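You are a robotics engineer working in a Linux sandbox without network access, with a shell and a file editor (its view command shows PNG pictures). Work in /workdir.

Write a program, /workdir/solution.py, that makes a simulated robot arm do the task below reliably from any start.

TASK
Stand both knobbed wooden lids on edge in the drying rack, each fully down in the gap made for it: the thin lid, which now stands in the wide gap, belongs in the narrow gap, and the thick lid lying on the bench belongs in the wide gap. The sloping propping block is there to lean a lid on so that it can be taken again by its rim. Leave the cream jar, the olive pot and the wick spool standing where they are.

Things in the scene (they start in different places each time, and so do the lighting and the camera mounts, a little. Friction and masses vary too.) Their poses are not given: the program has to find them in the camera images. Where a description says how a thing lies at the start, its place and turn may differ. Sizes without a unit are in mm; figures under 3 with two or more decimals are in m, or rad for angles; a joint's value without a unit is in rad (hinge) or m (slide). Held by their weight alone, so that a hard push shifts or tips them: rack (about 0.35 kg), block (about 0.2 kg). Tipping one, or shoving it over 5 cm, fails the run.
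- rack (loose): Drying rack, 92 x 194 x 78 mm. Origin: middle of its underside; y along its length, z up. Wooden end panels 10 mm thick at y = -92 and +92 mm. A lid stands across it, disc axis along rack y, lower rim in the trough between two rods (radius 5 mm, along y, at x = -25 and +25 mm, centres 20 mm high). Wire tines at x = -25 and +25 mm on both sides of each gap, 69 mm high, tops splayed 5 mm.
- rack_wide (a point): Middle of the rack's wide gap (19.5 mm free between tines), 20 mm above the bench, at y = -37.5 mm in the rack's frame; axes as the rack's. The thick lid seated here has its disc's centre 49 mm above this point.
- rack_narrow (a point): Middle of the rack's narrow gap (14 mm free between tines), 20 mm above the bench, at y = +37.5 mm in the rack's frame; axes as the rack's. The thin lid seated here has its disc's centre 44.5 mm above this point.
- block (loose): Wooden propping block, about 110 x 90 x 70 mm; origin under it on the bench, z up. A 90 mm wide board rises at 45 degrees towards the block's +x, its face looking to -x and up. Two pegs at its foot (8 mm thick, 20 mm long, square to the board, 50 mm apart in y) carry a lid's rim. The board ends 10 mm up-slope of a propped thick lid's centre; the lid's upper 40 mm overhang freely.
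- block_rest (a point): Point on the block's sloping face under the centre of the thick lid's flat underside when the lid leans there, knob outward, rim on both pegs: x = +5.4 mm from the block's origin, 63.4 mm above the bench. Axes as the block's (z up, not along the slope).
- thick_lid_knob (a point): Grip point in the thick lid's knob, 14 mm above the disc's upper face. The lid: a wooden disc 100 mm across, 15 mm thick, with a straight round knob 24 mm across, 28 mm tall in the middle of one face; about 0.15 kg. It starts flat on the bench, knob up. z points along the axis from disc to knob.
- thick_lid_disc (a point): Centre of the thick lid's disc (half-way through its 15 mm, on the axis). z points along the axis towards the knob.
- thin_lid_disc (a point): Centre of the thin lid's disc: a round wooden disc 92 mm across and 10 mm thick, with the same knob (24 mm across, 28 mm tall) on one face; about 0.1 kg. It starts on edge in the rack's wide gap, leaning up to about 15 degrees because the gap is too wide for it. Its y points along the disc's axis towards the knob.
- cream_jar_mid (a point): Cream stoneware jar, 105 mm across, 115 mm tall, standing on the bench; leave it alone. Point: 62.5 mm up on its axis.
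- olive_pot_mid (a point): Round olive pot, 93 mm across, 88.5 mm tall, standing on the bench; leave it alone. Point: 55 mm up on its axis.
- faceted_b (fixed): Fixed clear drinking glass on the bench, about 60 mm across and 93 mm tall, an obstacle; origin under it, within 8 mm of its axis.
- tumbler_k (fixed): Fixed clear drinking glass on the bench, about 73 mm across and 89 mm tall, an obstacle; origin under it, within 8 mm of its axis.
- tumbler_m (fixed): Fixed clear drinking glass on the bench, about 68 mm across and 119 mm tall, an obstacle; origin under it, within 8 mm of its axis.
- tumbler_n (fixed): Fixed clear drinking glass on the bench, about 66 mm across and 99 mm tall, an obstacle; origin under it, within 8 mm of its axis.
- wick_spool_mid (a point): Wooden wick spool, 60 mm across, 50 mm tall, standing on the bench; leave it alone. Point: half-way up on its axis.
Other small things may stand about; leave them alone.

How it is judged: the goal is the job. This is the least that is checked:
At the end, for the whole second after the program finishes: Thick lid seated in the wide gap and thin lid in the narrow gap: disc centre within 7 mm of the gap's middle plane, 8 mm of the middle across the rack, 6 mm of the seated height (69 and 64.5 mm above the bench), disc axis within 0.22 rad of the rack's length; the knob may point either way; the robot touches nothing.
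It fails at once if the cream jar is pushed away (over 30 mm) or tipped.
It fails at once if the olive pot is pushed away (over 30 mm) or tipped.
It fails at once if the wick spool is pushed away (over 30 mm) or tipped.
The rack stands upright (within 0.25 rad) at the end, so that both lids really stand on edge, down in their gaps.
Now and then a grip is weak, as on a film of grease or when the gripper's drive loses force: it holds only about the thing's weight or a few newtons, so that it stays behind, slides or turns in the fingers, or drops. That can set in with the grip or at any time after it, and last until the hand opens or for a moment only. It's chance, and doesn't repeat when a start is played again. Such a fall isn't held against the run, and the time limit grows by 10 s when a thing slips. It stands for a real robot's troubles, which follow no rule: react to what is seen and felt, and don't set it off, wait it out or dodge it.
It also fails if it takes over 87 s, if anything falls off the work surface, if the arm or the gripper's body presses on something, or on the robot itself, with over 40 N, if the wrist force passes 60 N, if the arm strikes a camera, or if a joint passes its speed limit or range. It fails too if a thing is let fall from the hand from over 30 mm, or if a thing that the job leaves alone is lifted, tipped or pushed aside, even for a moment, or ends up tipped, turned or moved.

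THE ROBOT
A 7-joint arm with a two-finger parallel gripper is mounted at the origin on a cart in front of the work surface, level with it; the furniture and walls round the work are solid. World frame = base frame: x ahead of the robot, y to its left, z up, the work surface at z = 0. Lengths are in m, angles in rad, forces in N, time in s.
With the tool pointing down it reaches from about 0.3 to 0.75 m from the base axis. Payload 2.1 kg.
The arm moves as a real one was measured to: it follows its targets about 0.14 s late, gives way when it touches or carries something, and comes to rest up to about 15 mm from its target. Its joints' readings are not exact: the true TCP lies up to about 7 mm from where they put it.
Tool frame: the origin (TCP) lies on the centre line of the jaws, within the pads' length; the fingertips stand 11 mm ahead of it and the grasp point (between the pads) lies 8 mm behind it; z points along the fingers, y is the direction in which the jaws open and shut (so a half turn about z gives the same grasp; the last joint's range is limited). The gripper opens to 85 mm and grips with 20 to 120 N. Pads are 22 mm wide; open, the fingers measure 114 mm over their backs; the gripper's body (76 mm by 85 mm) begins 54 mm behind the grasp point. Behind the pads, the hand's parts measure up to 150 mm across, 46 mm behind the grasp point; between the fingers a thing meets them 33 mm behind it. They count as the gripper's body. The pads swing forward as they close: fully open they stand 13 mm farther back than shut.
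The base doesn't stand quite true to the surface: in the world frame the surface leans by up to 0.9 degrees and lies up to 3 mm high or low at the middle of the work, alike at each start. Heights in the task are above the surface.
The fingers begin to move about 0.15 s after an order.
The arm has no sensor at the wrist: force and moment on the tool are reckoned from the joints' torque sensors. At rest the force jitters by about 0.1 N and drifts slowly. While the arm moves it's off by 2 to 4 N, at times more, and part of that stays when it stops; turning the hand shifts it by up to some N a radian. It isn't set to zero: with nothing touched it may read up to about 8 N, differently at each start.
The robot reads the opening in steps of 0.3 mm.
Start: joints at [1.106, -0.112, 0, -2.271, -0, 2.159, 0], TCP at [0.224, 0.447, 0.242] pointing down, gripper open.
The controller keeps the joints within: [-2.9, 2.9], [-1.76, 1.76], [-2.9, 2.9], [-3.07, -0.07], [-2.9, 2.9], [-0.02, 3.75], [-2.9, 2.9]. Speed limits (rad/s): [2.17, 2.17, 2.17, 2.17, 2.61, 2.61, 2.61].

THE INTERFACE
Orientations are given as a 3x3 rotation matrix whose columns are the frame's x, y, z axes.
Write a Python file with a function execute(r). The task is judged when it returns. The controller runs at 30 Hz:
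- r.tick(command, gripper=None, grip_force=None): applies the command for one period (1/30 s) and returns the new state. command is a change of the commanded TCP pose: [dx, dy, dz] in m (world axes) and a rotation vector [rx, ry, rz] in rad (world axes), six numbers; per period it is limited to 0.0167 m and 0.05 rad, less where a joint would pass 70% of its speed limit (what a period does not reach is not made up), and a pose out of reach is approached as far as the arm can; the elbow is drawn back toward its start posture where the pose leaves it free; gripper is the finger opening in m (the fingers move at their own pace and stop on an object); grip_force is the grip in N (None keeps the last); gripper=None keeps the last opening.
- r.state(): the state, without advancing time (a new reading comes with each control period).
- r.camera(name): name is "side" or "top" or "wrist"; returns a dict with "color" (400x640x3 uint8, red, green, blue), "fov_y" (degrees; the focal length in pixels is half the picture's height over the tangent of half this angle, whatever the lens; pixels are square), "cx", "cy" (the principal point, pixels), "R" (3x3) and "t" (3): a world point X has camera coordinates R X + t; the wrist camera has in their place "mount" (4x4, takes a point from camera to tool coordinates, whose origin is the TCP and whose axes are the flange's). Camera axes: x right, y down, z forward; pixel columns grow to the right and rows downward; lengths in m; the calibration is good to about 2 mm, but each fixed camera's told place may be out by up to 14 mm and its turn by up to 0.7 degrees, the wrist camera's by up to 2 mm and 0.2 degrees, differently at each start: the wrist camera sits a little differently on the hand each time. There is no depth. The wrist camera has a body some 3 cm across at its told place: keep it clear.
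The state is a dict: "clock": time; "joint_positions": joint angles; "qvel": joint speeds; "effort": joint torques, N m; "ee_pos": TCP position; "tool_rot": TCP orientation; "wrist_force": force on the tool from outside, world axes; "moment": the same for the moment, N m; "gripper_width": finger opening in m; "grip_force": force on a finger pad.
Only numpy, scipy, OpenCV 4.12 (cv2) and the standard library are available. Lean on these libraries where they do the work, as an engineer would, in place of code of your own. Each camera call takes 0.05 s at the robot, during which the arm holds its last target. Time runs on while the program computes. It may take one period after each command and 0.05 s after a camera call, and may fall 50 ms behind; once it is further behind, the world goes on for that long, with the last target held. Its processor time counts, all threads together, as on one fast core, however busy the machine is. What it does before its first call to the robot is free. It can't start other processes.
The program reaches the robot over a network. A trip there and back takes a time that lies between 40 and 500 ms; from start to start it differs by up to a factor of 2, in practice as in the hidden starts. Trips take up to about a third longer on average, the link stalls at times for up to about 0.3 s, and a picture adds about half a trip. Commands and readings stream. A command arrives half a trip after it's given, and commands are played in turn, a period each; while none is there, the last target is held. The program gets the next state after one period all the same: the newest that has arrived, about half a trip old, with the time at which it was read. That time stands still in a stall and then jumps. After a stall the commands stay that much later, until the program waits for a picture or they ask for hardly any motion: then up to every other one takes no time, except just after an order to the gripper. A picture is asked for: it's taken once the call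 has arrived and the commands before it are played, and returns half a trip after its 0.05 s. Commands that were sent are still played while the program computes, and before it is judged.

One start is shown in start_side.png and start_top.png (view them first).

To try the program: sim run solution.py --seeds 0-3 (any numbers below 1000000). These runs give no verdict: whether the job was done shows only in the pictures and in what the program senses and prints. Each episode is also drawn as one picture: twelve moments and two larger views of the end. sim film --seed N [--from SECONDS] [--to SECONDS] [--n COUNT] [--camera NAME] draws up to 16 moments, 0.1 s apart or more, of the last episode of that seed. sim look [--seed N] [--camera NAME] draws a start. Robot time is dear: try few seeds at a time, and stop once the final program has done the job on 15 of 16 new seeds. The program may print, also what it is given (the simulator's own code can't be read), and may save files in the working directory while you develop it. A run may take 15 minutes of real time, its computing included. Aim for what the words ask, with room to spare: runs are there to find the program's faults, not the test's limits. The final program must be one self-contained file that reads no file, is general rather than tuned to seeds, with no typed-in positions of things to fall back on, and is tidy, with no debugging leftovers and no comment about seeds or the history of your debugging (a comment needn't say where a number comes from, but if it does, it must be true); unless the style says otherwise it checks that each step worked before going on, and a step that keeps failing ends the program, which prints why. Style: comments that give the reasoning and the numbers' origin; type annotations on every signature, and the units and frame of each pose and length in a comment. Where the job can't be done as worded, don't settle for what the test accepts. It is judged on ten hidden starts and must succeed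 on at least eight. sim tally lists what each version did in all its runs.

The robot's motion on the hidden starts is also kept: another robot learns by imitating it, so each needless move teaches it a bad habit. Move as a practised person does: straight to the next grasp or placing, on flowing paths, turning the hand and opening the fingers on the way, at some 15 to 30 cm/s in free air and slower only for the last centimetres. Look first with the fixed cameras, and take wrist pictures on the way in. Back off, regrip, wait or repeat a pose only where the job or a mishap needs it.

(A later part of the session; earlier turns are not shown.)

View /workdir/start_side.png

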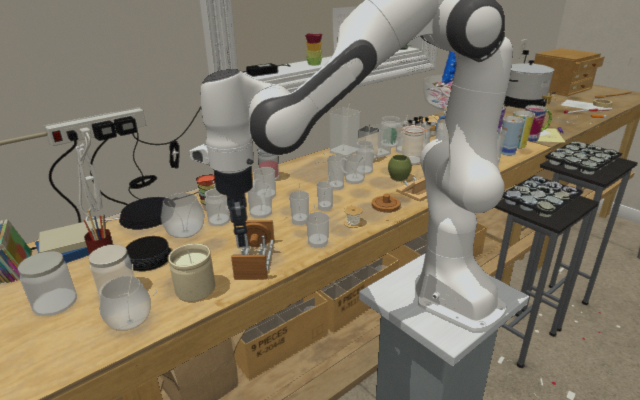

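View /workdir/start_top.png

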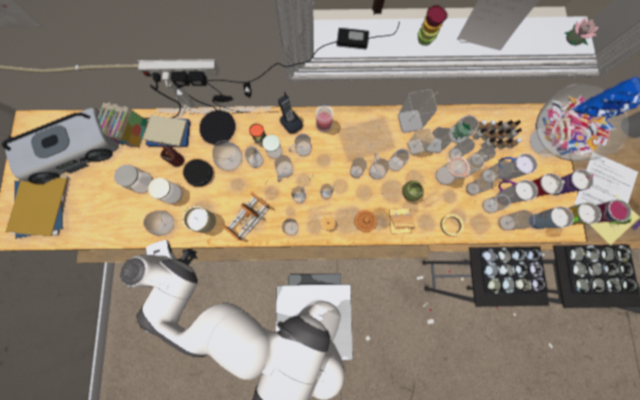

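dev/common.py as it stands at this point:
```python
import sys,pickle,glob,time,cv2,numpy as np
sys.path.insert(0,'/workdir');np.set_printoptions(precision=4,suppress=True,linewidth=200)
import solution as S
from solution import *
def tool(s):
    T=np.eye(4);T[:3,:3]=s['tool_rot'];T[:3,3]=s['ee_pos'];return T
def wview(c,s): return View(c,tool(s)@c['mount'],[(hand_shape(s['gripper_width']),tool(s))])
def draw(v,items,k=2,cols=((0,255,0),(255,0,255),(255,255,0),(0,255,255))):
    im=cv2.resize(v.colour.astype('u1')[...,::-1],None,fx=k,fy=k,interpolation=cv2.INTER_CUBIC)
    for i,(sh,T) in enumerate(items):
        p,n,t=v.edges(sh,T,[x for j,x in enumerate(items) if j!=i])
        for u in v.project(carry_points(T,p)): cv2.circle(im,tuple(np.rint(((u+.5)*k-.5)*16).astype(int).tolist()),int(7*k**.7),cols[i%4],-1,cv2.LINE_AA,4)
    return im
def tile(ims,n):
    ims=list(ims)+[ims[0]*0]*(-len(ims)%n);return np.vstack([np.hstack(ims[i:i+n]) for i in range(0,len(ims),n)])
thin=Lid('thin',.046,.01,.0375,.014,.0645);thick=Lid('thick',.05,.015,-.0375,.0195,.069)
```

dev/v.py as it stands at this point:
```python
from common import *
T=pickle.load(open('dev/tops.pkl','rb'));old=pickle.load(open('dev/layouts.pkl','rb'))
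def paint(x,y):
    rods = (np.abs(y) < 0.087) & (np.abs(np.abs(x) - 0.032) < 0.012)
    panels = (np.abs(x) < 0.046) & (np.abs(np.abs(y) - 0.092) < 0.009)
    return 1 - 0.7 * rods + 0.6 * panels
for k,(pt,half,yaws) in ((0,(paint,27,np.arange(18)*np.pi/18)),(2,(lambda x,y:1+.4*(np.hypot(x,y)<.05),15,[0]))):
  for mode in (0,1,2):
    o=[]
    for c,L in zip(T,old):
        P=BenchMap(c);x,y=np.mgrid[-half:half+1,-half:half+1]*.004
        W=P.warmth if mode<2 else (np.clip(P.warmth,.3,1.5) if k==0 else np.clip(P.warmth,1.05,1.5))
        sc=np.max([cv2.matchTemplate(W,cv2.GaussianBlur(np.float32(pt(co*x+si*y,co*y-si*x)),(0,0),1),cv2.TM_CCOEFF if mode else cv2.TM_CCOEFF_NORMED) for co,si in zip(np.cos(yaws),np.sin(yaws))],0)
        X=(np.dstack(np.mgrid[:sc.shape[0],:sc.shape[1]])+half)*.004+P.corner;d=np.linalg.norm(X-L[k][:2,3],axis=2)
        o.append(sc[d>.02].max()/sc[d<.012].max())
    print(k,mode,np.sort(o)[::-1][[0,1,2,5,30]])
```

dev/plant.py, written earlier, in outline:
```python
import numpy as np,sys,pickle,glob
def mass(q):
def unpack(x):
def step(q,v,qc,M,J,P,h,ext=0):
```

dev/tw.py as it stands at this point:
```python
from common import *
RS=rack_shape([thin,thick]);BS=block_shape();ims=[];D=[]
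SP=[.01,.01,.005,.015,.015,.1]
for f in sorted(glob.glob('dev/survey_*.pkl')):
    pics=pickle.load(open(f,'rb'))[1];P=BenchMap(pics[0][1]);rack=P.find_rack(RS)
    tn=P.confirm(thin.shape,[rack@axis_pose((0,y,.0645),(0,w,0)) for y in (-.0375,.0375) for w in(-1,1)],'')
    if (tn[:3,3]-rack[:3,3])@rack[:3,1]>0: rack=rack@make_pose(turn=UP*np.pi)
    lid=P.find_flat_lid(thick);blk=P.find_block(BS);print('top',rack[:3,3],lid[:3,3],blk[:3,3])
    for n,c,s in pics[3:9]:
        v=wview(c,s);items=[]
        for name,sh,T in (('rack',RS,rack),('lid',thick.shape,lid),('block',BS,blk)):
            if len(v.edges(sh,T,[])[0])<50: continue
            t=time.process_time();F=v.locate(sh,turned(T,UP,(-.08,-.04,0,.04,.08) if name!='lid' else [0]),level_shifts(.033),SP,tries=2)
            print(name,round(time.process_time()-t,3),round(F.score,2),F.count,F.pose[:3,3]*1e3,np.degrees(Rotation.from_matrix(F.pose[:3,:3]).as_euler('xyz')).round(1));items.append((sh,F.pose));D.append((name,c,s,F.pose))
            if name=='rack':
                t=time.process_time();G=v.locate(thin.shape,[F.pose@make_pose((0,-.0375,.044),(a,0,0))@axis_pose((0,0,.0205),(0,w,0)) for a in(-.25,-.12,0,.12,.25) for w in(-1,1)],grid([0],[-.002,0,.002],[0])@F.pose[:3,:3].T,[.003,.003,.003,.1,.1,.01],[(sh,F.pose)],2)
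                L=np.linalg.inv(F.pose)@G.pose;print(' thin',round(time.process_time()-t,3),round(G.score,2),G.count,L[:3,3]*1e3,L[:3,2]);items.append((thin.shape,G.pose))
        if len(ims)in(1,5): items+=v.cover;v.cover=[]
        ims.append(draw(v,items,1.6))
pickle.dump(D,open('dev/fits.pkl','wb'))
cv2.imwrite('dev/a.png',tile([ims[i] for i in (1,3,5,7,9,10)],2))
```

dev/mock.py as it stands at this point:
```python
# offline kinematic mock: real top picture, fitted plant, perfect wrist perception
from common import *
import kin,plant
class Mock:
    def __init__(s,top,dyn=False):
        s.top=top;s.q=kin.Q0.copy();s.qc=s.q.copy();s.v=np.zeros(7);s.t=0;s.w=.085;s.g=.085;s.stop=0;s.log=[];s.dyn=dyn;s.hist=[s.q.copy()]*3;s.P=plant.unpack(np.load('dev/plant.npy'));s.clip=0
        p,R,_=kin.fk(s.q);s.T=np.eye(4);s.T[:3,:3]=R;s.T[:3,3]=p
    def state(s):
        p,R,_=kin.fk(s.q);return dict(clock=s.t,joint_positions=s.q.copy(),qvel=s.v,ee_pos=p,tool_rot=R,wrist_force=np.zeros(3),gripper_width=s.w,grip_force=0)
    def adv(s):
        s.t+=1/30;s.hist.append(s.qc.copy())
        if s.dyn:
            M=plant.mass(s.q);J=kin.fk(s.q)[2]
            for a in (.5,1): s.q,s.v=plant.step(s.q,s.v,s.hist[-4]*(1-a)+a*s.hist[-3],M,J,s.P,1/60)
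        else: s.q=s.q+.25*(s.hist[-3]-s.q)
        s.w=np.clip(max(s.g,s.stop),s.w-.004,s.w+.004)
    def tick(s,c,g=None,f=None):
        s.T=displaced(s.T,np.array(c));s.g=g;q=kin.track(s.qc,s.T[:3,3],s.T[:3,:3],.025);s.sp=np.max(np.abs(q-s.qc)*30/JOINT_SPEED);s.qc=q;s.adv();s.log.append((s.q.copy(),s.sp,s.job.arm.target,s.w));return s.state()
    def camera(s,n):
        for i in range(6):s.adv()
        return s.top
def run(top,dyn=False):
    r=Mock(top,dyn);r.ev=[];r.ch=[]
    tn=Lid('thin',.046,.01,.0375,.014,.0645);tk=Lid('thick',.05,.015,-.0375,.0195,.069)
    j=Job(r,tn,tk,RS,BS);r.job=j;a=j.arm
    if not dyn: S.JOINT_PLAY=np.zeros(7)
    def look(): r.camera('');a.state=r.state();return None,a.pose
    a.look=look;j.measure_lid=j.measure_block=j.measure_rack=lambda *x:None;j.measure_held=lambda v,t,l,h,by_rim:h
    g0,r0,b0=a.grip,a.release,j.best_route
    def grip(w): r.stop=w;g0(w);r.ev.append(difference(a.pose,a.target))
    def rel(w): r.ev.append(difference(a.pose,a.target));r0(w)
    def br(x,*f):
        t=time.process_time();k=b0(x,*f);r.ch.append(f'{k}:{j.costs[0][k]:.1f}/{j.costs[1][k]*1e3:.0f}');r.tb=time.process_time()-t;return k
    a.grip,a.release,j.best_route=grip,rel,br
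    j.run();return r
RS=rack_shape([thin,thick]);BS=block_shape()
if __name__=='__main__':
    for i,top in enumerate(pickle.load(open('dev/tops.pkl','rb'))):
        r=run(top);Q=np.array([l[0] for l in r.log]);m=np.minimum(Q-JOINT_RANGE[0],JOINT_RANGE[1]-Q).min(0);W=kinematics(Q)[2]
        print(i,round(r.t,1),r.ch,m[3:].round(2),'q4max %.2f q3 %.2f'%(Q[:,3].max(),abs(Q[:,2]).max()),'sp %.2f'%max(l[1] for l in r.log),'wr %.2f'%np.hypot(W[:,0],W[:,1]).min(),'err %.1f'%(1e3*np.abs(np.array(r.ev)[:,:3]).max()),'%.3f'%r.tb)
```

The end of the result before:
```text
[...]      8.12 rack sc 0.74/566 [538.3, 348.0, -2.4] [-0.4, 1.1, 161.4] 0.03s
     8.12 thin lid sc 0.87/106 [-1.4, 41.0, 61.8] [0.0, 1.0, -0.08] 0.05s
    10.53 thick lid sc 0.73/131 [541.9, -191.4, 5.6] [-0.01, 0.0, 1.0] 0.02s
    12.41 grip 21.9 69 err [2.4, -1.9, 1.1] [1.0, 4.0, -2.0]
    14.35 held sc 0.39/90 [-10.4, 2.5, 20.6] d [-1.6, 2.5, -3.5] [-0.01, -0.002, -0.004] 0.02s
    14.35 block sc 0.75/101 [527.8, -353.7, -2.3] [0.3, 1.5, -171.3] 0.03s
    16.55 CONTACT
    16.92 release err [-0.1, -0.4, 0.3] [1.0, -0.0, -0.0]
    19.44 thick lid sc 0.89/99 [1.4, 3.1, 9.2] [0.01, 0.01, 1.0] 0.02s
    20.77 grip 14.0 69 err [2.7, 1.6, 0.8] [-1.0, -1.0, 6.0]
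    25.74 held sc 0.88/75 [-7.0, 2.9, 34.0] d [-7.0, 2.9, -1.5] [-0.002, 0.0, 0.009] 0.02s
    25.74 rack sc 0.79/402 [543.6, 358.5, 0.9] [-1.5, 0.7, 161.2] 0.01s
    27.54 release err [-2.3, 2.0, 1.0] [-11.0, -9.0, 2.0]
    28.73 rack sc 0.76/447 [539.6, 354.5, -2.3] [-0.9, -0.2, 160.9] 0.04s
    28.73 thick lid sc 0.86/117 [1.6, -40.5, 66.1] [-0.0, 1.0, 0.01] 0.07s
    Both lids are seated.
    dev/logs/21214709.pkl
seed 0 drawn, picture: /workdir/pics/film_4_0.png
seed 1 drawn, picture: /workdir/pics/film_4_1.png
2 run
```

```bash
cd /workdir; cat > dev/show.py <<'EOF'
from common import *
SH={len(s.points):s for s in (rack_shape([thin,thick]),block_shape(),thin.shape,thick.shape)}
L=pickle.load(open(glob.glob(f'dev/logs/*{sys.argv[1]}.pkl')[0],'rb'));ims=[]
idx=[int(a) for a in sys.argv[2:]] or range(1,len(L['pics']))
for i in idx:
    n,c,s,a,k=L['pics'][i];v=wview(c,s);F={f[1]:f for f in L['fits'] if f[0]==i}
    for f in F.values(): v.camera=f[5];v.eye=f[5][:3,3]
    im=draw(v,[(SH[n],f[2]) for n,f in F.items() if n in SH],1 if len(idx)>6 else 1.5);cv2.putText(im,f"{i} t={s['clock']:.1f}",(5,20),0,.7,(255,255,255),2);ims.append(im)
cv2.imwrite('dev/a.png',tile(ims,3 if len(idx)>6 else 2))
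EOF
python3 dev/show.py 7404; sim film --seed 0 --from 19 --to 25 --n 16 --camera side
```

View /workdir/dev/a.png

```text
picture: /workdir/pics/part_0_0.png
```

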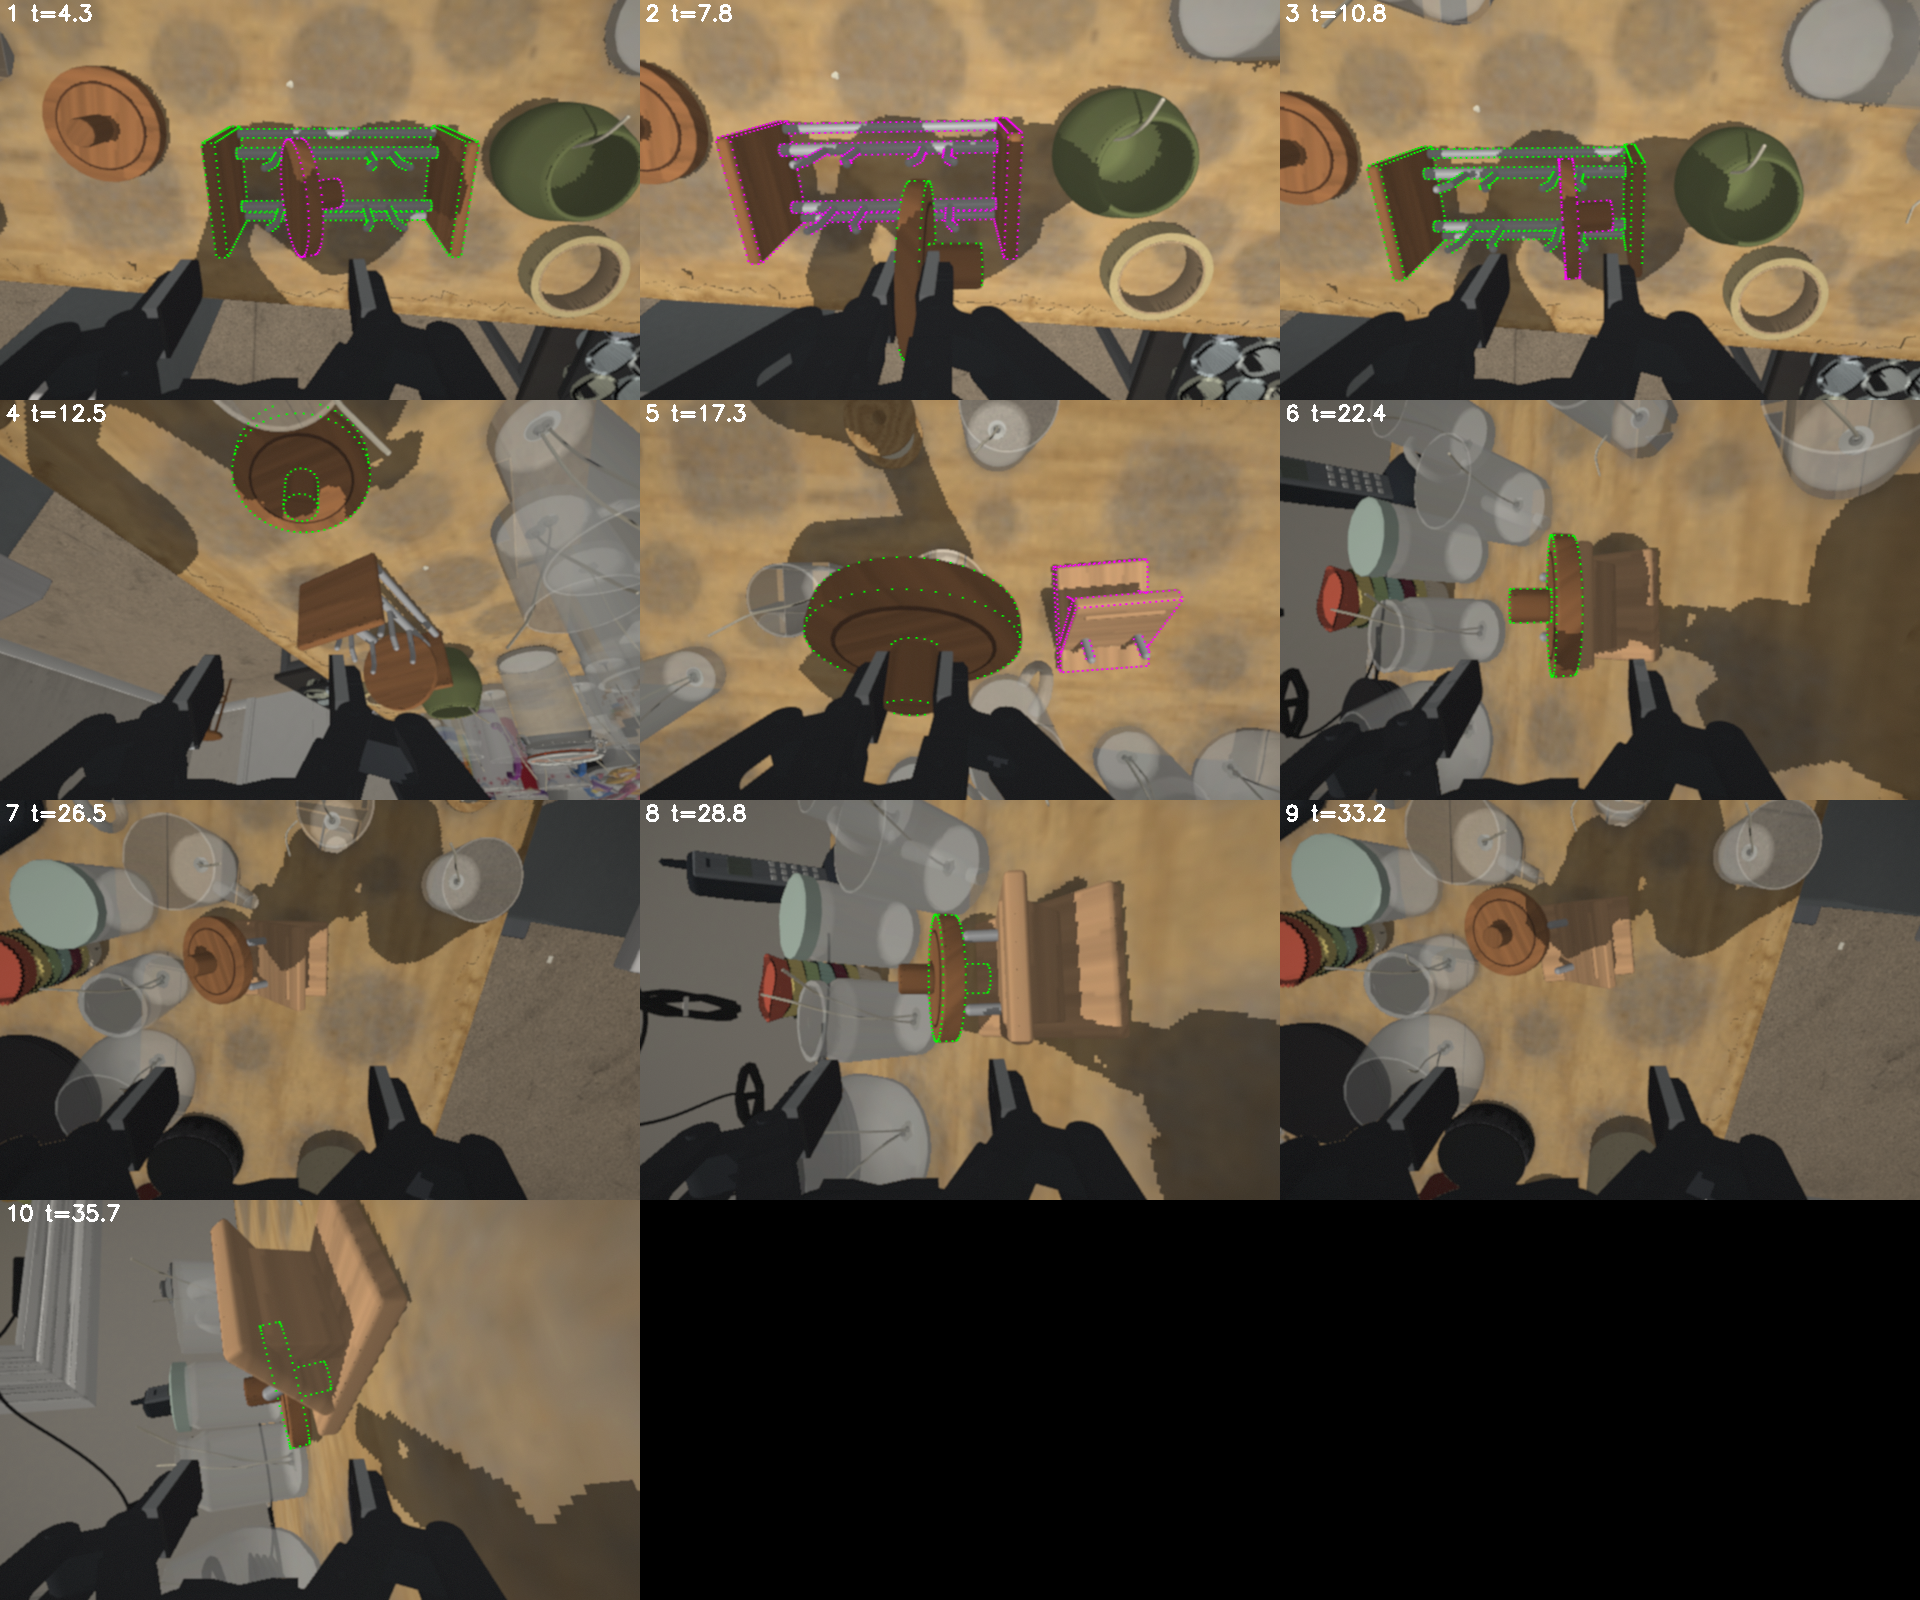

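View /workdir/pics/part_0_0.png

```bash
cd /workdir; cat > dev/v.py <<'EOF'
from common import *
np.set_printoptions(precision=1)
for f in sorted(glob.glob('dev/logs/*.pkl')):
    L=pickle.load(open(f,'rb'));print(f)
    for i,(n,c,s,a,k) in enumerate(L['pics'][1:9],1):
        v=lambda s:kinematics(s['joint_positions'][None])[1][0]@s['qvel']*1e3
        print(i,'%.3f %.3f next %.3f'%(a['clock'],s['clock'],L['ticks'][min(k,len(L['ticks'])-1)][2]['clock']),'moved',(s['ee_pos']-a['ee_pos'])*1e3,'v',v(s),'err',difference(tool(s),L['ticks'][k-1][3])*1e3)
L=pickle.load(open(sorted(glob.glob('dev/logs/*.pkl'))[0],'rb'))
for k,(c,g,s,T,tr,q) in enumerate(L['ticks'][:190]):
    if k%2==0 and k>25:print(k,'%.2f'%s['clock'],T[:3,3]*1e3,difference(tool(s),T)*1e3,tr[:3]*1e3,s['wrist_force'],'%.1f %.0f'%(s['gripper_width']*1e3,s['grip_force']))
EOF
python3 dev/v.py
```

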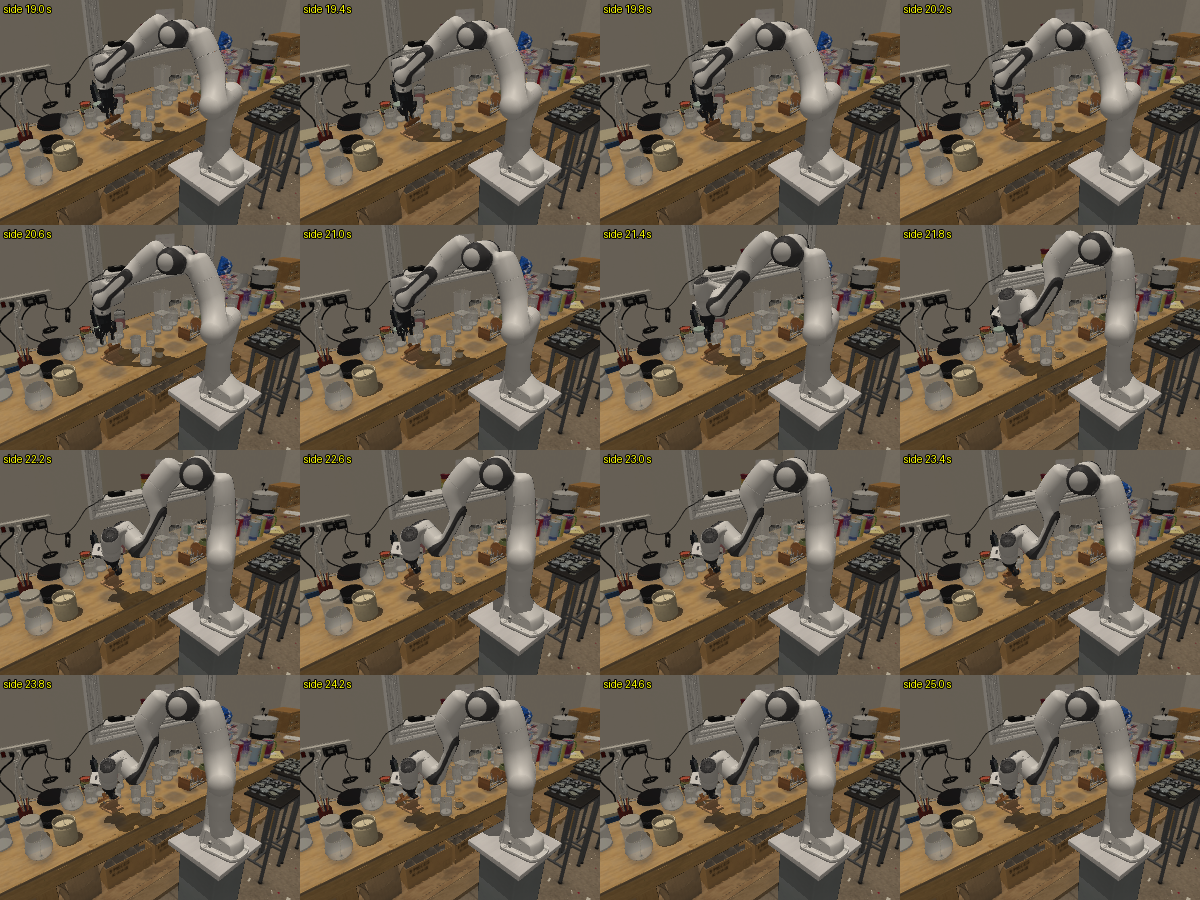

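```text
dev/logs/21214709.pkl
1 1.733 1.883 next 1.983 moved [13.4  1.1 -4.7] v [ 33.4  28.3 -12.2 -17.6 -17.9 -94.6] err [  1.3   1.1  -5.4 -12.1  -0.9  19.8]
2 5.183 5.333 next 5.408 moved [-7.2 -2.3  1.8] v [-36.5   4.8  13.5  29.5 -14.   34.1] err [-4.  -1.2 -0.8 -2.2 10.5 -0.5]
3 7.975 8.125 next 8.208 moved [-4.1 -2.7  0.8] v [-27.5 -17.7 -33.2 -43.6  64.4   3.6] err [-0.3 -0.7 10.6  0.6  5.4  2.2]
4 10.408 10.533 next 10.583 moved [ 1.7 -5.2 -3.6] v [ 17.6   2.4 -32.9 -24.2  47.1  26.4] err [ -2.2  -6.1   7.7  -2.6 -15.5  -4. ]
5 14.208 14.350 next 14.383 moved [ 6.5 -4.2 -4.7] v [ 34.6 -21.9 -23.8  25.5  93.   42.7] err [  2.8  -3.7 -11.5 -16.4 -14.   -5.8]
6 19.250 19.442 next 19.475 moved [ -0.2 -10.9   7.1] v [  31.2  -26.2   38.2   15.4 -113.1  -52.6] err [-11.6  -2.4   4.8 -19.8   2.4 -12.1]
7 25.575 25.742 next 25.775 moved [2.  5.5 0.1] v [   7.7   33.    29.5   26.6 -109.8   43.9] err [  4.9   0.3 -13.7   2.   11.7  -4.5]
8 28.475 28.733 next 28.475 moved [-8.5 -4.8  8.9] v [-27.8 -17.7 -32.9 -60.2  74.7   6.8] err [-1.8 -0.5 13.7 -6.3  6.2  2.2]
dev/logs/21227404.pkl
1 4.125 4.333 next 4.442 moved [  8.8 -14.5  -4.1] v [  25.9  -12.2  -13.8   -4.5   24.3 -103. ] err [ 2.9  0.9 -5.4 -4.4 13.5 24.8]
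2 7.633 7.808 next 7.850 moved [ 7.2 -5.4 -4.3] v [ 39.1   1.6 -14.5   8.5  -3.3  40.3] err [-5.   2.1 -4.7 -3.4 12.5 -3.4]
3 10.592 10.808 next 10.892 moved [-6.6  5.   7.7] v [-29.7  21.4 -20.4  64.5  96.1   8.6] err [  3.8  -3.   13.5  -1.8 -13.3   3.7]
4 12.308 12.483 next 12.508 moved [-0.3  4.3 -3.2] v [  3.  -40.3 -21.6   1.4  97.6  39.4] err [-7.   9.4  6.1 -9.  -7.6 22.2]
5 17.083 17.308 next 17.417 moved [3.5 4.4 0. ] v [ -1.4   1.3 -10.8  19.9  17.2  76.4] err [  1.   -6.9   1.3 -11.    4.  -18.3]
6 22.083 22.392 next 22.425 moved [3.  7.3 6.7] v [ 35.1  -2.5  27.1   8.4 -62.7  -5.8] err [-8.5 -0.7  1.2 14.4  4.9  4.5]
7 26.158 26.517 next 26.858 moved [ 4.6 -8.6 39.6] v [ 13.7  30.5 -17.9  26.9 106.2  68.2] err [ -4.9 -17.5   7.1 -11.6 -21.4  -1.5]
8 28.400 28.800 next 28.833 moved [  9.6  10.6 -25.7] v [ 32.4   9.4  -6.9 -13.2 -30.4  -6.8] err [-1.5  5.4  2.3 16.8 -8.2 -7.4]
26 1.04 [409.2 417.  208.6] [-51.3   1.7  10.8   0.4  -6.7 239.5] [-1.6  4.2 -2.5] [-2.9 -5.1  0.2] 68.0 0
28 1.11 [427.3 414.1 205.3] [-52.8   2.4   9.7  -1.6  -5.5 243.2] [-1.9  5.2 -2.6] [-3.3 -4.5 -1.5] 68.0 0
30 1.18 [445.3 411.1 202. ] [-52.4   3.2   8.2  -2.6  -4.9 236.2] [-2.   6.  -2.5] [-3.8 -3.2 -0.7] 68.0 0
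32 1.24 [463.3 408.2 198.7] [-56.    4.5   8.   -3.2  -4.3 247.5] [-2.1  6.7 -2.3] [-4.3 -3.1 -1. ] 68.0 0
34 1.31 [481.3 405.3 195.5] [-57.3   5.5   7.5  -3.8  -3.4 248.2] [-1.8  7.2 -2. ] [-5.4 -2.6  0.4] 68.0 0
36 1.38 [499.  402.4 192.2] [-55.8   5.8   7.   -4.3  -2.2 236.8] [-1.3  7.6 -1.7] [-5.5 -3.6  0.5] 68.0 0
38 1.44 [514.8 399.8 189.4] [-56.3   6.2   7.2  -4.5  -1.3 236.5] [-0.9  8.  -1.4] [-6.  -3.9 -1.1] 68.0 0
40 1.47 [527.  397.9 187.1] [-61.8   7.2   8.5  -4.5  -1.1 260.5] [-0.7  8.3 -1. ] [-6.3 -3.6 -1.3] 68.0 0
42 1.57 [534.5 396.6 185.8] [-41.    4.    5.3  -4.8  -0.2 169. ] [-0.4  8.7 -0.7] [-5.5 -2.6 -1.1] 68.0 0
44 1.64 [537.8 396.1 185.2] [-28.4   2.    3.1  -5.6   0.2 119.2] [ 0.2  8.9 -0.6] [-5.9 -2.4 -0.5] 68.0 0
46 1.71 [538.6 396.  185. ] [-16.    0.3   0.3  -6.6   0.5  73.3] [-0.1  9.3 -0.2] [-5.6 -3.7 -1.2] 68.0 0
48 1.98 [538.7 395.9 184.9] [  2.3   4.3  -5.6 -12.2  -1.2  14.4] [-0.3  9.4  0.3] [-7.9 -2.6 -0.8] 68.0 0
50 2.05 [539.1 395.5 183.5] [  1.4   6.4  -3.6 -11.2  -0.9  14.3] [-0.6  8.8  1. ] [-8.2 -2.5 -0.4] 68.0 0
52 2.12 [540.2 394.1 178.8] [ -0.1   8.7   1.5 -10.4  -0.8  17.1] [-0.8  7.9  1.5] [-8.  -2.7 -0.7] 68.0 0
54 2.18 [542.2 391.7 170.9] [ -2.5  11.1   9.  -10.8   0.1  22.1] [-0.9  6.9  1.9] [-8.3 -2.6 -0.7] 68.0 0
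56 2.25 [544.6 389.  161.7] [ -5.5  12.4  16.4 -12.7   3.3  26.3] [-1.   5.9  2.3] [-7.5 -1.7  0.2] 68.0 0
58 2.32 [546.9 386.2 152.4] [ -8.9  12.3  20.9 -16.4  10.   28. ] [-0.8  5.1  2.7] [-8.8 -1.6  0.1] 68.0 0
60 2.38 [549.2 383.5 143.2] [-10.9  11.3  22.3 -18.5  14.5  27.3] [-0.3  4.4  2.9] [-8.3 -0.8 -0.7] 68.0 0
62 2.45 [550.9 381.5 134.5] [-11.3   9.5  21.2 -18.3  17.3  23.7] [0.4 3.9 3.1] [-8.  -0.9 -0.9] 68.0 0
64 2.52 [551.8 380.4 126.9] [ -9.9   6.3  18.3 -17.2  18.3  17.5] [1.2 3.4 3.2] [-8.7 -1.4 -1.3] 68.0 0
66 2.58 [552.  380.2 120. ] [ -7.5   2.4  14.5 -16.2  18.2   9.5] [2.  3.2 3.6] [-7.8 -1.6 -1.7] 68.0 0
68 2.65 [552.  380.2 113.7] [ -5.   -1.   10.9 -15.3  17.1   2.7] [2.8 3.2 3.7] [-7.7 -1.8 -1.5] 68.0 0
70 2.72 [552.  380.2 108.2] [ -3.1  -3.3   7.6 -13.8  15.7  -1.8] [3.4 3.4 3.6] [-7.8 -1.5 -2.3] 68.0 0
72 2.78 [552.  380.2 103.7] [ -1.9  -4.2   4.7 -11.6  13.9  -4.2] [3.8 3.8 3.7] [-8.2 -1.3 -2.2] 68.0 0
74 2.85 [552.  380.2 100.2] [-1.4 -4.1  1.9 -9.1 12.3 -5. ] [4.  4.4 3.7] [-8.1 -1.6 -1.9] 68.0 0
76 2.92 [552.  380.2  98. ] [-1.2 -3.4 -1.  -6.4 10.6 -4.5] [4.2 4.9 3.7] [-8.8 -1.8 -2.2] 68.0 0
78 2.98 [552.  380.2  97.2] [-1.3 -2.4 -4.4 -4.1  9.2 -3.7] [4.4 5.3 3.7] [-9.1 -1.7 -1.7] 68.0 0
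80 3.05 [552.  380.2  97.1] [-1.4 -1.4 -7.5 -2.3  7.8 -2.7] [4.6 5.6 3.7] [-8.3 -1.6 -1.3] 68.0 0
82 3.12 [552.  380.2  97.1] [-1.5 -0.7 -9.6 -1.1  6.8 -1.9] [4.8 5.8 3.7] [-8.5 -1.4 -1.3] 68.0 0
84 3.19 [552.  380.2  97.1] [ -1.4  -0.  -10.7   0.1   5.7  -1.2] [5.  5.8 3.7] [-8.5 -1.4 -1.4] 68.0 0
86 3.24 [552.  380.2  97.1] [ -1.3   0.3 -10.7   1.1   5.   -1.1] [5.2 5.8 3.7] [-8.5 -1.4 -1.3] 68.0 0
88 3.32 [552.  380.2  97.1] [ -0.9   0.7 -10.7   2.8   3.8  -1.3] [5.3 5.8 3.7] [-8.6 -1.5 -1.1] 62.2 0
90 3.38 [552.  380.2  97.1] [ -0.6   0.8 -10.6   3.7   3.   -0.9] [5.4 5.7 3.7] [-8.9 -1.6 -0.9] 52.6 0
92 3.45 [552.  380.2  97.1] [ -0.2   0.6 -10.6   3.8   2.2  -0.3] [5.5 5.6 3.7] [-8.8 -1.4 -0.8] 42.3 0
94 3.52 [552.  380.2  97.1] [  0.2   0.5 -10.6   4.1   1.3   0.5] [5.5 5.5 3.7] [-8.5 -1.2 -1.1] 32.4 0
96 3.58 [552.  380.2  97.1] [  0.6   0.2 -10.4   3.9   0.3   1.6] [5.5 5.4 3.7] [-11.5  -3.3   6.5] 22.2 5
98 3.66 [552.  380.2  97.1] [ 1.5  0.1 -8.8  4.7 -2.3  2.8] [5.4 5.4 3.7] [-8.1 -0.7 -0.1] 11.1 8
100 3.72 [552.  380.2  97.1] [ 1.4  0.4 -8.7  5.5 -2.4  3.3] [5.2 5.4 3.7] [-8.7 -1.6  0.8] 9.1 72
102 3.78 [552.  380.2  97.2] [ 1.4  0.4 -8.7  5.  -2.7  3.4] [5.  5.3 4.3] [-8.6 -1.4  0.7] 9.1 72
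104 3.86 [552.  380.2  97.7] [ 1.4  0.5 -9.2  4.5 -3.   3.3] [4.8 5.3 5.4] [-8.2 -1.2 -0.1] 9.1 72
106 3.92 [552.  380.2  99.6] [  1.4   0.5 -11.    4.2  -3.4   3.1] [4.6 5.2 6.6] [-8.1 -1.1 -2.5] 9.1 71
108 3.98 [552.  380.2 104. ] [  1.5   0.7 -14.8   4.5  -4.    2.5] [4.4 5.1 7.7] [-8.6 -1.2 -3.6] 9.1 71
110 4.05 [552.  380.2 110.9] [  2.1   1.6 -19.7   6.3  -6.8   2.3] [4.2 5.  8.7] [-9.  -1.2 -4.4] 9.1 71
112 4.12 [552.  380.2 119.8] [  4.2   3.5 -23.7  10.6 -13.6   2.3] [3.9 4.7 9.3] [-7.9 -1.2 -4.9] 9.1 71
114 4.18 [552.  380.2 129.6] [  6.4   5.2 -25.8  13.5 -19.4   2.8] [3.2 4.2 9.4] [-8.1 -2.1 -4.5] 9.1 71
116 4.25 [552.  380.1 139.6] [  8.3   6.6 -25.6  15.9 -23.2   2.6] [2.3 3.5 9.3] [-8.4 -2.4 -4.3] 9.1 71
118 4.32 [551.8 379.7 149.1] [  9.6   7.8 -23.2  17.5 -24.9   2. ] [1.2 2.6 9.4] [-8.1 -1.5 -3.4] 9.1 71
120 4.38 [551.2 377.8 157. ] [ 10.8  10.3 -18.7  19.6 -25.1   1.6] [-0.1  1.6  9.1] [-9.2 -0.8 -3.9] 9.1 71
122 4.45 [549.7 373.7 162.3] [ 11.8  14.2 -12.1  20.2 -22.7   1.2] [-1.5  0.5  9.3] [-8.1 -2.4 -2.9] 9.1 71
124 4.51 [547.3 367.2 164.9] [ 12.   18.8  -6.2  17.7 -15.5   1. ] [-2.7 -0.6  9.1] [-7.7 -2.8 -2.3] 9.1 72
126 4.58 [544.3 358.9 165.5] [11.2 22.5 -0.1  9.7 -2.2  1.7] [-3.7 -1.6  8.7] [-8.2 -1.9 -2.1] 9.1 72
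128 4.65 [541.  349.7 165. ] [12.6 26.6  3.4  4.8  3.   1.1] [-4.3 -2.2  7.9] [-8.1 -1.8 -1.5] 9.1 72
130 4.72 [537.6 340.3 164.3] [14.2 28.9  4.7 -0.5  7.2 -1.1] [-4.8 -2.5  7.2] [-8.2 -1.  -2.1] 9.1 72
132 4.78 [534.3 331.1 163.7] [15.3 29.4  4.3 -4.9 11.4 -3.1] [-5.3 -2.2  6.6] [-7.8 -1.  -1.6] 9.1 72
134 4.85 [531.3 322.7 163.1] [16.1 27.9  3.  -7.3 13.9 -4.6] [-5.8 -1.8  6.3] [-6.8 -2.  -0.6] 9.1 72
136 4.92 [528.9 316.2 162.6] [15.6 24.3  1.1 -8.5 15.5 -5.6] [-6.4 -1.3  6.3] [-7.7 -2.5 -1.6] 9.1 72
138 4.98 [527.4 312.  162.3] [13.9 18.5 -0.7 -9.  15.9 -6.3] [-7.4 -1.3  6.4] [-7.6 -3.8 -1.8] 9.1 72
140 5.06 [526.7 310.1 162.2] [10.4 10.8 -2.2 -8.6 15.5 -6.3] [-8.3 -1.2  6.7] [-7.6 -2.9 -2. ] 9.1 71
142 5.12 [526.6 309.7 162.1] [ 7.2  5.5 -2.7 -7.8 14.7 -5.6] [-9.1 -1.1  7.2] [-7.2 -2.5 -1.2] 9.1 71
144 5.18 [526.5 309.6 162.1] [ 3.2  1.1 -2.6 -6.6 13.6 -4.1] [-9.6 -0.9  7.6] [-7.5 -2.2 -0.8] 9.1 71
146 5.44 [526.5 309.7 162. ] [-6.7 -0.6  0.5 -0.   9.6  2.2] [-9.  -0.8  7.6] [-7.7 -1.7 -0.3] 9.1 72
148 5.52 [526.2 310.3 160.9] [-6.9 -0.8  1.9  0.1  9.2  1.8] [-8.  -0.7  7.5] [-7.8 -1.8 -0.4] 9.1 72
150 5.57 [525.6 311.6 158.5] [-6.1 -1.8  4.3 -1.1  8.9 -0.6] [-7.1 -0.6  7.3] [-7.3 -1.6 -0.4] 9.1 71
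152 5.63 [524.8 313.1 155.2] [-5.5 -3.3  7.2 -3.1  9.2 -3.6] [-6.2 -0.5  7. ] [-7.3 -1.7 -0.1] 9.1 71
154 5.71 [524.2 314.2 151.6] [-6.2 -4.5  8.9 -5.  10.7 -4.9] [-5.3 -0.4  6.8] [-7.5 -2.  -0.1] 9.1 71
156 5.78 [524.  314.7 147.7] [-7.7 -4.7  9.5 -5.8 12.1 -4.1] [-4.2 -0.2  6.7] [-7.7 -2.3  0.2] 9.1 71
158 5.83 [524.  314.7 143.7] [-9.1 -4.2  9.6 -6.  12.6 -2.3] [-3.   0.1  6.7] [-7.8 -2.4 -0.6] 9.1 71
160 5.91 [524.  314.7 139.7] [-10.1  -3.3   8.2  -5.8  12.2  -0. ] [-1.7  0.6  6.6] [-8.6 -1.8 -1.2] 9.1 71
162 5.97 [524.  314.7 135.7] [-9.8 -2.3  7.9 -4.9 10.3  1.4] [-0.4  1.   6.6] [-9.8 -2.1 -1.5] 9.1 71
164 6.05 [524.  314.7 131.7] [-8.2 -1.1  7.8 -2.6  5.8  2. ] [0.9 1.2 6.6] [-8.6 -2.2 -1.2] 9.1 71
166 6.12 [524.  314.7 127.7] [-6.2 -0.3  8.8  0.   0.7  1.7] [1.9 1.4 6.6] [-8.6 -2.1 -1.7] 9.1 71
168 6.17 [524.  314.7 123.7] [-4.7  0.2 10.5  2.3 -3.4  1.4] [2.7 1.4 6.6] [-9.1 -2.1 -1.7] 9.1 71
170 6.24 [524.  314.7 119.7] [-3.   0.5 11.8  4.2 -7.2  0.7] [3.3 1.3 6.6] [-9.3 -1.8 -1.5] 9.1 71
172 6.31 [524.  314.7 115.7] [-1.8  0.7 13.1  5.6 -9.8  0.3] [3.6 1.3 6.6] [-9.7 -1.7 -2. ] 9.1 71
174 6.38 [524.  314.7 111.7] [ -0.9   0.7  14.    6.2 -11.1  -0.3] [3.8 1.2 6.7] [-10.   -1.9  -2.2] 9.1 71
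176 6.44 [524.  314.7 107.7] [ -0.3   0.6  14.7   6.4 -11.6  -0.6] [3.9 1.1 6.7] [-9.6 -1.4 -1.9] 9.1 71
178 6.51 [524.  314.7 103.9] [  0.2   0.5  14.9   6.2 -11.4  -0.6] [4.  1.  6.6] [-8.4 -2.2 -2. ] 9.1 71
180 6.57 [524.  314.7 101.2] [  0.4   0.5  14.4   5.6 -10.8  -0.4] [3.9 1.  6.6] [-8.  -1.4 -2.3] 9.1 71
182 6.64 [524.  314.7  99.9] [ 0.6  0.4 11.4  4.8 -9.6 -0.3] [3.9 0.9 6.6] [-7.5 -1.4 -2. ] 9.1 71
184 6.71 [524.  314.7  99.7] [ 0.7  0.4  8.   3.9 -8.2 -0.2] [3.8 0.8 6.6] [-8.3 -1.4 -1.8] 9.1 71
186 6.78 [524.  314.7  99.7] [ 0.7  0.4  5.   2.6 -6.1 -0.2] [3.7 0.8 6.6] [-7.8 -1.7 -2. ] 9.1 71
188 6.84 [524.  314.7  99.7] [ 0.7  0.4  3.   1.3 -3.9 -0.1] [3.6 0.7 6.6] [-7.6 -1.1 -2.4] 9.1 71
```

```bash
cd /workdir; cat > dev/fit2.py <<'EOF'
from common import *
import plant,kin
from scipy.optimize import least_squares
np.set_printoptions(precision=3)
def load(f,tmax=1e9):
    if 'survey' in f:
        log=pickle.load(open(f,'rb'))[0];st=[s for p,R,s in log];sent=[]
        for p,R,s in log: T=np.eye(4);T[:3,:3]=R;T[:3,3]=p;sent.append(T)
    else:
        L=pickle.load(open(f,'rb'));T=tool(L['pics'][0][2]);sent=[];st=[]
        for c,g,s,*_ in L['ticks']:
            if s['clock']<tmax: T=displaced(T,c);sent.append(T);st.append(s)
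    qm=np.array([s['joint_positions'] for s in st]);t=np.array([s['clock'] for s in st])
    br=[0]+[i for i in range(1,len(t)) if t[i]-t[i-1]>.12]+[len(t)];ts=t.copy()
    for a,b in zip(br,br[1:]): ts[a:b]=np.median(t[a:b]-np.arange(b-a)/30)+np.arange(b-a)/30
    ts=np.maximum.accumulate(ts)+np.arange(len(t))*1e-6
    T=np.arange(t[0],t[-1],1/60);QI=np.array([np.interp(T,t,qm[:,i]) for i in range(7)]).T
    w=np.interp(T,t,[(s['grip_force']>30)*(1. if s['gripper_width']<.012 else 1.5) for s in st])
    Q={}
    for k in (.02,.025,.03):
        q=qm[0].copy();o=[]
        for P in sent: q=kin.track(q,P[:3,3],P[:3,:3],k);o.append(q)
        Q[k]=np.array(o)
    Js=kinematics(QI)[1]
    return dict(t=t,ts=ts,T=T,qm=qm,Q=Q,M=np.array([plant.mass(q) for q in QI]),J=Js,Jm=kinematics(qm)[1],ext=-Js[:,2]*w[:,None])
def sim(d,X,di):
    e=np.exp(X);n=len(X);f=e[:,:7];kq=plant.KQ*e[:,7:14];dq=plant.DQ*e[:,14:21];kx=plant.KX*np.repeat(e[:,21:23],3,1);dx=plant.DX*np.repeat(e[:,23:25],3,1);arm=.1*e[:,25];v0=.003*e[:,28]
    h=1/60;I=np.eye(7);QC=[]
    for x in X:
        u=x[26]*5;Q=d['Q'][.025]+u*(d['Q'][.03]-d['Q'][.02])/2+u*u*(d['Q'][.03]+d['Q'][.02]-2*d['Q'][.025])/2
        tt=np.c_[d['ts']-1/30+1e-4,d['ts']];tt=np.maximum.accumulate(tt.ravel());QQ=np.stack([np.r_[Q[:1],Q[:-1]],Q],1).reshape(-1,7)
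        QC.append(np.array([np.interp(d['T']-.07*np.exp(x[27])-.03*x[36+di],tt,QQ[:,i]) for i in range(7)]).T)
    QC=np.array(QC);q=np.tile(d['qm'][0],(n,1));v=q*0;o=[]
    for i in range(len(d['T'])):
        J=d['J'][i];K=kq[:,None]*I+(J.T*kx[:,None])@J;D=dq[:,None]*I+(J.T*dx[:,None])@J;A=d['M'][i]+arm[:,None,None]*I
        b=A@v[...,None]+h*(K@(QC[:,i]-q)[...,None]+(d['ext'][i]+X[:,29:36]*.3)[...,None]);A=A+h*D+h*h*K;w=v
        for it in range(4): w=np.linalg.solve(A+(h*f/np.sqrt(w*w+v0[:,None]**2))[:,None]*I,b)[...,0]
        v=w;q=q+h*w;o.append(q)
    o=np.array(o);k=np.clip((d['t']-d['T'][0])/h,0,len(o)-1.001);i=k.astype(int);u=(k-i)[:,None,None]
    E=(o[i]*(1-u)+o[i+1]*u-d['qm'][:,None]).swapaxes(0,1);return np.einsum('nij,bnj->bni',d['Jm'],E)*1e3,E
if __name__=='__main__':
    D=[load(sorted(glob.glob('dev/survey_*.pkl'))[1])]+[load(glob.glob(f'dev/logs/*{a.split(":")[0]}.pkl')[0],float(a.split(':')[1])) for a in sys.argv[1:]]
    def R(X):
        o=[]
        for i,d in enumerate(D):
            c,E=sim(d,X,i);o+=[(c*[1,1,1,.3,.3,.3]).reshape(len(X),-1),(E*30).reshape(len(X),-1)]
        return np.hstack(o+[X[:,7:]*3])
    def jac(x): r=R(np.vstack([x,x+np.eye(len(x))*.01]));return (r[1:]-r[0]).T/.01
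    x=np.zeros(36+len(D));x[:7]=np.log([.8,.8,.8,.8,.6,.4,.3])
    o=least_squares(lambda x:R(x[None])[0],x,jac,loss='soft_l1',max_nfev=25);x=o.x
    for i,d in enumerate(D): c,E=sim(d,x[None],i);print(c[0].std(0),np.median(abs(c[0]),0),E[0].std(0))
    print(plant.unpack(x),x[29:36]*.3,x[36:]*.03);np.save('dev/plant.npy',x)
EOF
time OMP_NUM_THREADS=1 python3 dev/fit2.py 4709:99 7404:23
```

```text
[0.772 0.918 0.539 1.513 1.145 2.184] [0.679 0.603 0.324 1.362 1.509 1.344] [0.006 0.001 0.006 0.002 0.002 0.001 0.002]
[1.583 1.896 3.078 6.19  6.032 7.73 ] [1.026 1.029 0.86  2.256 3.474 2.6  ] [0.05  0.008 0.056 0.008 0.021 0.015 0.014]
[ 1.76   2.344  3.196  7.076  5.843 13.055] [1.249 1.218 1.517 2.256 2.907 3.225] [0.054 0.007 0.058 0.006 0.025 0.012 0.018]
{'f': array([1.161, 1.626, 0.891, 1.05 , 3.8  , 1.102, 0.714]), 'kq': array([ 95.49 ,  58.015,  94.472,  16.938, 194.875,  67.808,  23.104]), 'dq': array([14.213, 10.157,  6.26 ,  4.789, 24.963,  5.798,  2.041]), 'kx': array([0., 0., 0., 0., 0., 0.]), 'dx': array([0., 0., 0., 0., 0., 0.]), 'arm': np.float64(0.12627975808577296), 'k': np.float64(0.02516138592391075), 'delay': np.float64(0.12589491391300742), 'v0': np.float64(0.00032599593835989064)} [ 0.99   1.338 -0.694 -0.369 -0.062  0.347 -0.099] [-0.015 -0.038  0.007]

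real	0m21.580s
user	0m21.410s
sys	0m0.116s
```

```bash
cd /workdir; sed -i 's/kx=0\*KX/kx=KX/; s/dx=0\*DX/dx=DX/' dev/plant.py; cat > dev/v.py <<'EOF'
from fit2 import *
print(plant.unpack(np.load('dev/plant.npy')))
L=pickle.load(open(glob.glob('dev/logs/*4709.pkl')[0],'rb'));d=load(glob.glob('dev/logs/*4709.pkl')[0])
for i in range(10,len(d['t']),22): print(i,d['qm'][i],(d['Q'][.025][i-6]-d['qm'][i])[[0,2,4]],(L['ticks'][i-6][5]-d['qm'][i])[[0,2,4]])
EOF
cd dev; cd ..; PYTHONPATH=dev python3 dev/v.py
```

```text
Traceback (most recent call last):
  File "/workdir/dev/v.py", line 1, in <module>
    from fit2 import *
  File "/workdir/dev/fit2.py", line 1, in <module>
    from common import *
  File "/workdir/dev/common.py", line 1, in <module>
    import sys,pickle,glob,time,cv2,numpy as np
ModuleNotFoundError: No module named 'cv2'
```

```bash
cd /workdir; python3 dev/v.py
```

```text
{'f': array([1.161, 1.626, 0.891, 1.05 , 3.8  , 1.102, 0.714]), 'kq': array([ 95.49 ,  58.015,  94.472,  16.938, 194.875,  67.808,  23.104]), 'dq': array([14.213, 10.157,  6.26 ,  4.789, 24.963,  5.798,  2.041]), 'kx': array([330.216, 330.216, 330.216,  20.171,  20.171,  20.171]), 'dx': array([22.331, 22.331, 22.331,  2.819,  2.819,  2.819]), 'arm': np.float64(0.12627975808577296), 'k': np.float64(0.02516138592391075), 'delay': np.float64(0.12589491391300742), 'v0': np.float64(0.00032599593835989064)}
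10 [ 1.104 -0.109 -0.013 -2.27   0.     2.164  0.022] [-0.006  0.007 -0.002] [-0.006  0.007 -0.002]
32 [ 0.939  0.159 -0.15  -2.033  0.023  2.193  0.484] [-0.009  0.01   0.017] [-0.009  0.01   0.017]
54 [ 0.815  0.475 -0.202 -1.647  0.097  2.105  0.865] [-0.006  0.006  0.008] [-0.006  0.006  0.008]
76 [ 0.731  0.568 -0.149 -1.72   0.106  2.268  0.877] [-0.001  0.001  0.027] [-0.001  0.001  0.027]
98 [ 0.711  0.581 -0.125 -1.725  0.095  2.305  0.877] [ 0.004 -0.003 -0.002] [ 0.004 -0.003 -0.002]
120 [ 0.693  0.522 -0.103 -1.687  0.067  2.237  0.899] [ 0.006 -0.007 -0.005] [ 0.006 -0.007 -0.005]
142 [ 0.631  0.335 -0.099 -1.912  0.021  2.242  0.865] [ 0.015 -0.013 -0.007] [ 0.014 -0.013 -0.007]
164 [ 0.627  0.31  -0.08  -2.011  0.018  2.333  0.861] [-0.004 -0.    -0.008] [-0.004 -0.    -0.008]
186 [ 0.608  0.383 -0.066 -2.007  0.017  2.415  0.86 ] [-0.009  0.006 -0.007] [-0.009  0.006 -0.007]
208 [ 0.601  0.383 -0.06  -1.982  0.016  2.397  0.86 ] [-0.011  0.009 -0.014] [-0.011  0.009 -0.014]
230 [ 0.596  0.269 -0.057 -1.974  0.005  2.241  0.86 ] [-0.012  0.014 -0.018] [-0.012  0.014 -0.018]
252 [ 0.442  0.088 -0.156 -2.274 -0.127  2.447  0.778] [-0.001  0.008 -0.01 ] [-0.001  0.008 -0.01 ]
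274 [ 0.192 -0.028 -0.295 -2.496 -0.254  2.693  0.587] [-0.006  0.006 -0.019] [-0.006  0.006 -0.02 ]
296 [ 0.005  0.045 -0.335 -2.463 -0.18   2.853  0.356] [-0.022  0.018  0.02 ] [-0.022  0.018  0.02 ]
318 [-0.091  0.291 -0.239 -2.473 -0.119  3.12   0.334] [-0.03   0.025  0.012] [-0.03   0.025  0.012]
340 [-0.135  0.414 -0.195 -2.41  -0.099  3.166  0.32 ] [-0.032  0.024 -0.004] [-0.032  0.024 -0.004]
362 [-0.135  0.394 -0.195 -2.41  -0.092  3.131  0.303] [-0.025  0.012 -0.026] [-0.025  0.013 -0.026]
384 [-0.128  0.113 -0.178 -2.152 -0.117  2.274 -0.007] [-0.06   0.059 -0.013] [-0.06   0.059 -0.012]
406 [-0.166  0.465 -0.13  -1.608 -0.14   1.686 -0.408] [-0.061  0.068 -0.03 ] [-0.061  0.068 -0.03 ]
428 [-0.357  0.65  -0.168 -1.345 -0.152  1.657 -0.613] [-0.043  0.061 -0.042] [-0.043  0.061 -0.042]
450 [-0.367  0.774 -0.15  -1.31  -0.152  1.744 -0.596] [-0.05   0.074 -0.049] [-0.05   0.074 -0.049]
472 [-0.367  0.785 -0.145 -1.363 -0.153  1.797 -0.579] [-0.063  0.088 -0.06 ] [-0.063  0.088 -0.06 ]
494 [-0.367  0.78  -0.136 -1.314 -0.152  1.766 -0.572] [-0.069  0.1   -0.047] [-0.069  0.1   -0.047]
516 [-0.502  0.456 -0.133 -1.756  0.179  2.16  -0.318] [-0.098  0.104 -0.003] [-0.098  0.104 -0.003]
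538 [-0.774  0.28  -0.039 -2.159  0.932  2.373 -0.454] [-0.08   0.061  0.055] [-0.08   0.061  0.056]
560 [-0.942  0.34   0.06  -2.146  1.227  2.296 -0.517] [ 0.02  -0.023  0.026] [ 0.02  -0.023  0.026]
582 [-0.954  0.444  0.123 -2.082  1.249  2.357 -0.517] [ 0.064 -0.077  0.052] [ 0.064 -0.077  0.052]
604 [-0.985  0.427  0.156 -2.085  1.223  2.36  -0.503] [ 0.111 -0.13   0.031] [ 0.111 -0.13   0.031]
626 [-0.986  0.216  0.187 -2.106  0.949  2.351 -0.845] [ 0.151 -0.164  0.025] [ 0.151 -0.164  0.024]
648 [-0.831 -0.012  0.288 -2.321  0.765  2.467 -1.332] [ 0.148 -0.152 -0.022] [ 0.148 -0.152 -0.022]
670 [-0.516 -0.226  0.423 -2.506  0.467  2.571 -1.54 ] [ 0.085 -0.087 -0.04 ] [ 0.085 -0.087 -0.04 ]
692 [-0.233 -0.083  0.535 -2.304  0.062  2.435 -1.671] [ 0.067 -0.066 -0.022] [ 0.067 -0.065 -0.021]
714 [ 0.12   0.375  0.523 -1.733 -0.214  2.094 -2.003] [ 0.05  -0.049 -0.004] [ 0.05  -0.048 -0.004]
736 [ 0.286  0.508  0.38  -1.688 -0.232  2.172 -2.065] [ 0.01  -0.015  0.015] [ 0.01  -0.015  0.015]
758 [ 0.378  0.521  0.279 -1.74  -0.179  2.247 -2.077] [-0.004  0.006  0.01 ] [-0.004  0.006  0.01 ]
780 [ 0.435  0.556  0.211 -1.744 -0.151  2.311 -2.095] [-0.005  0.008  0.005] [-0.005  0.008  0.005]
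802 [ 0.48   0.534  0.16  -1.706 -0.109  2.286 -2.124] [-0.016  0.022  0.007] [-0.016  0.022  0.007]
```

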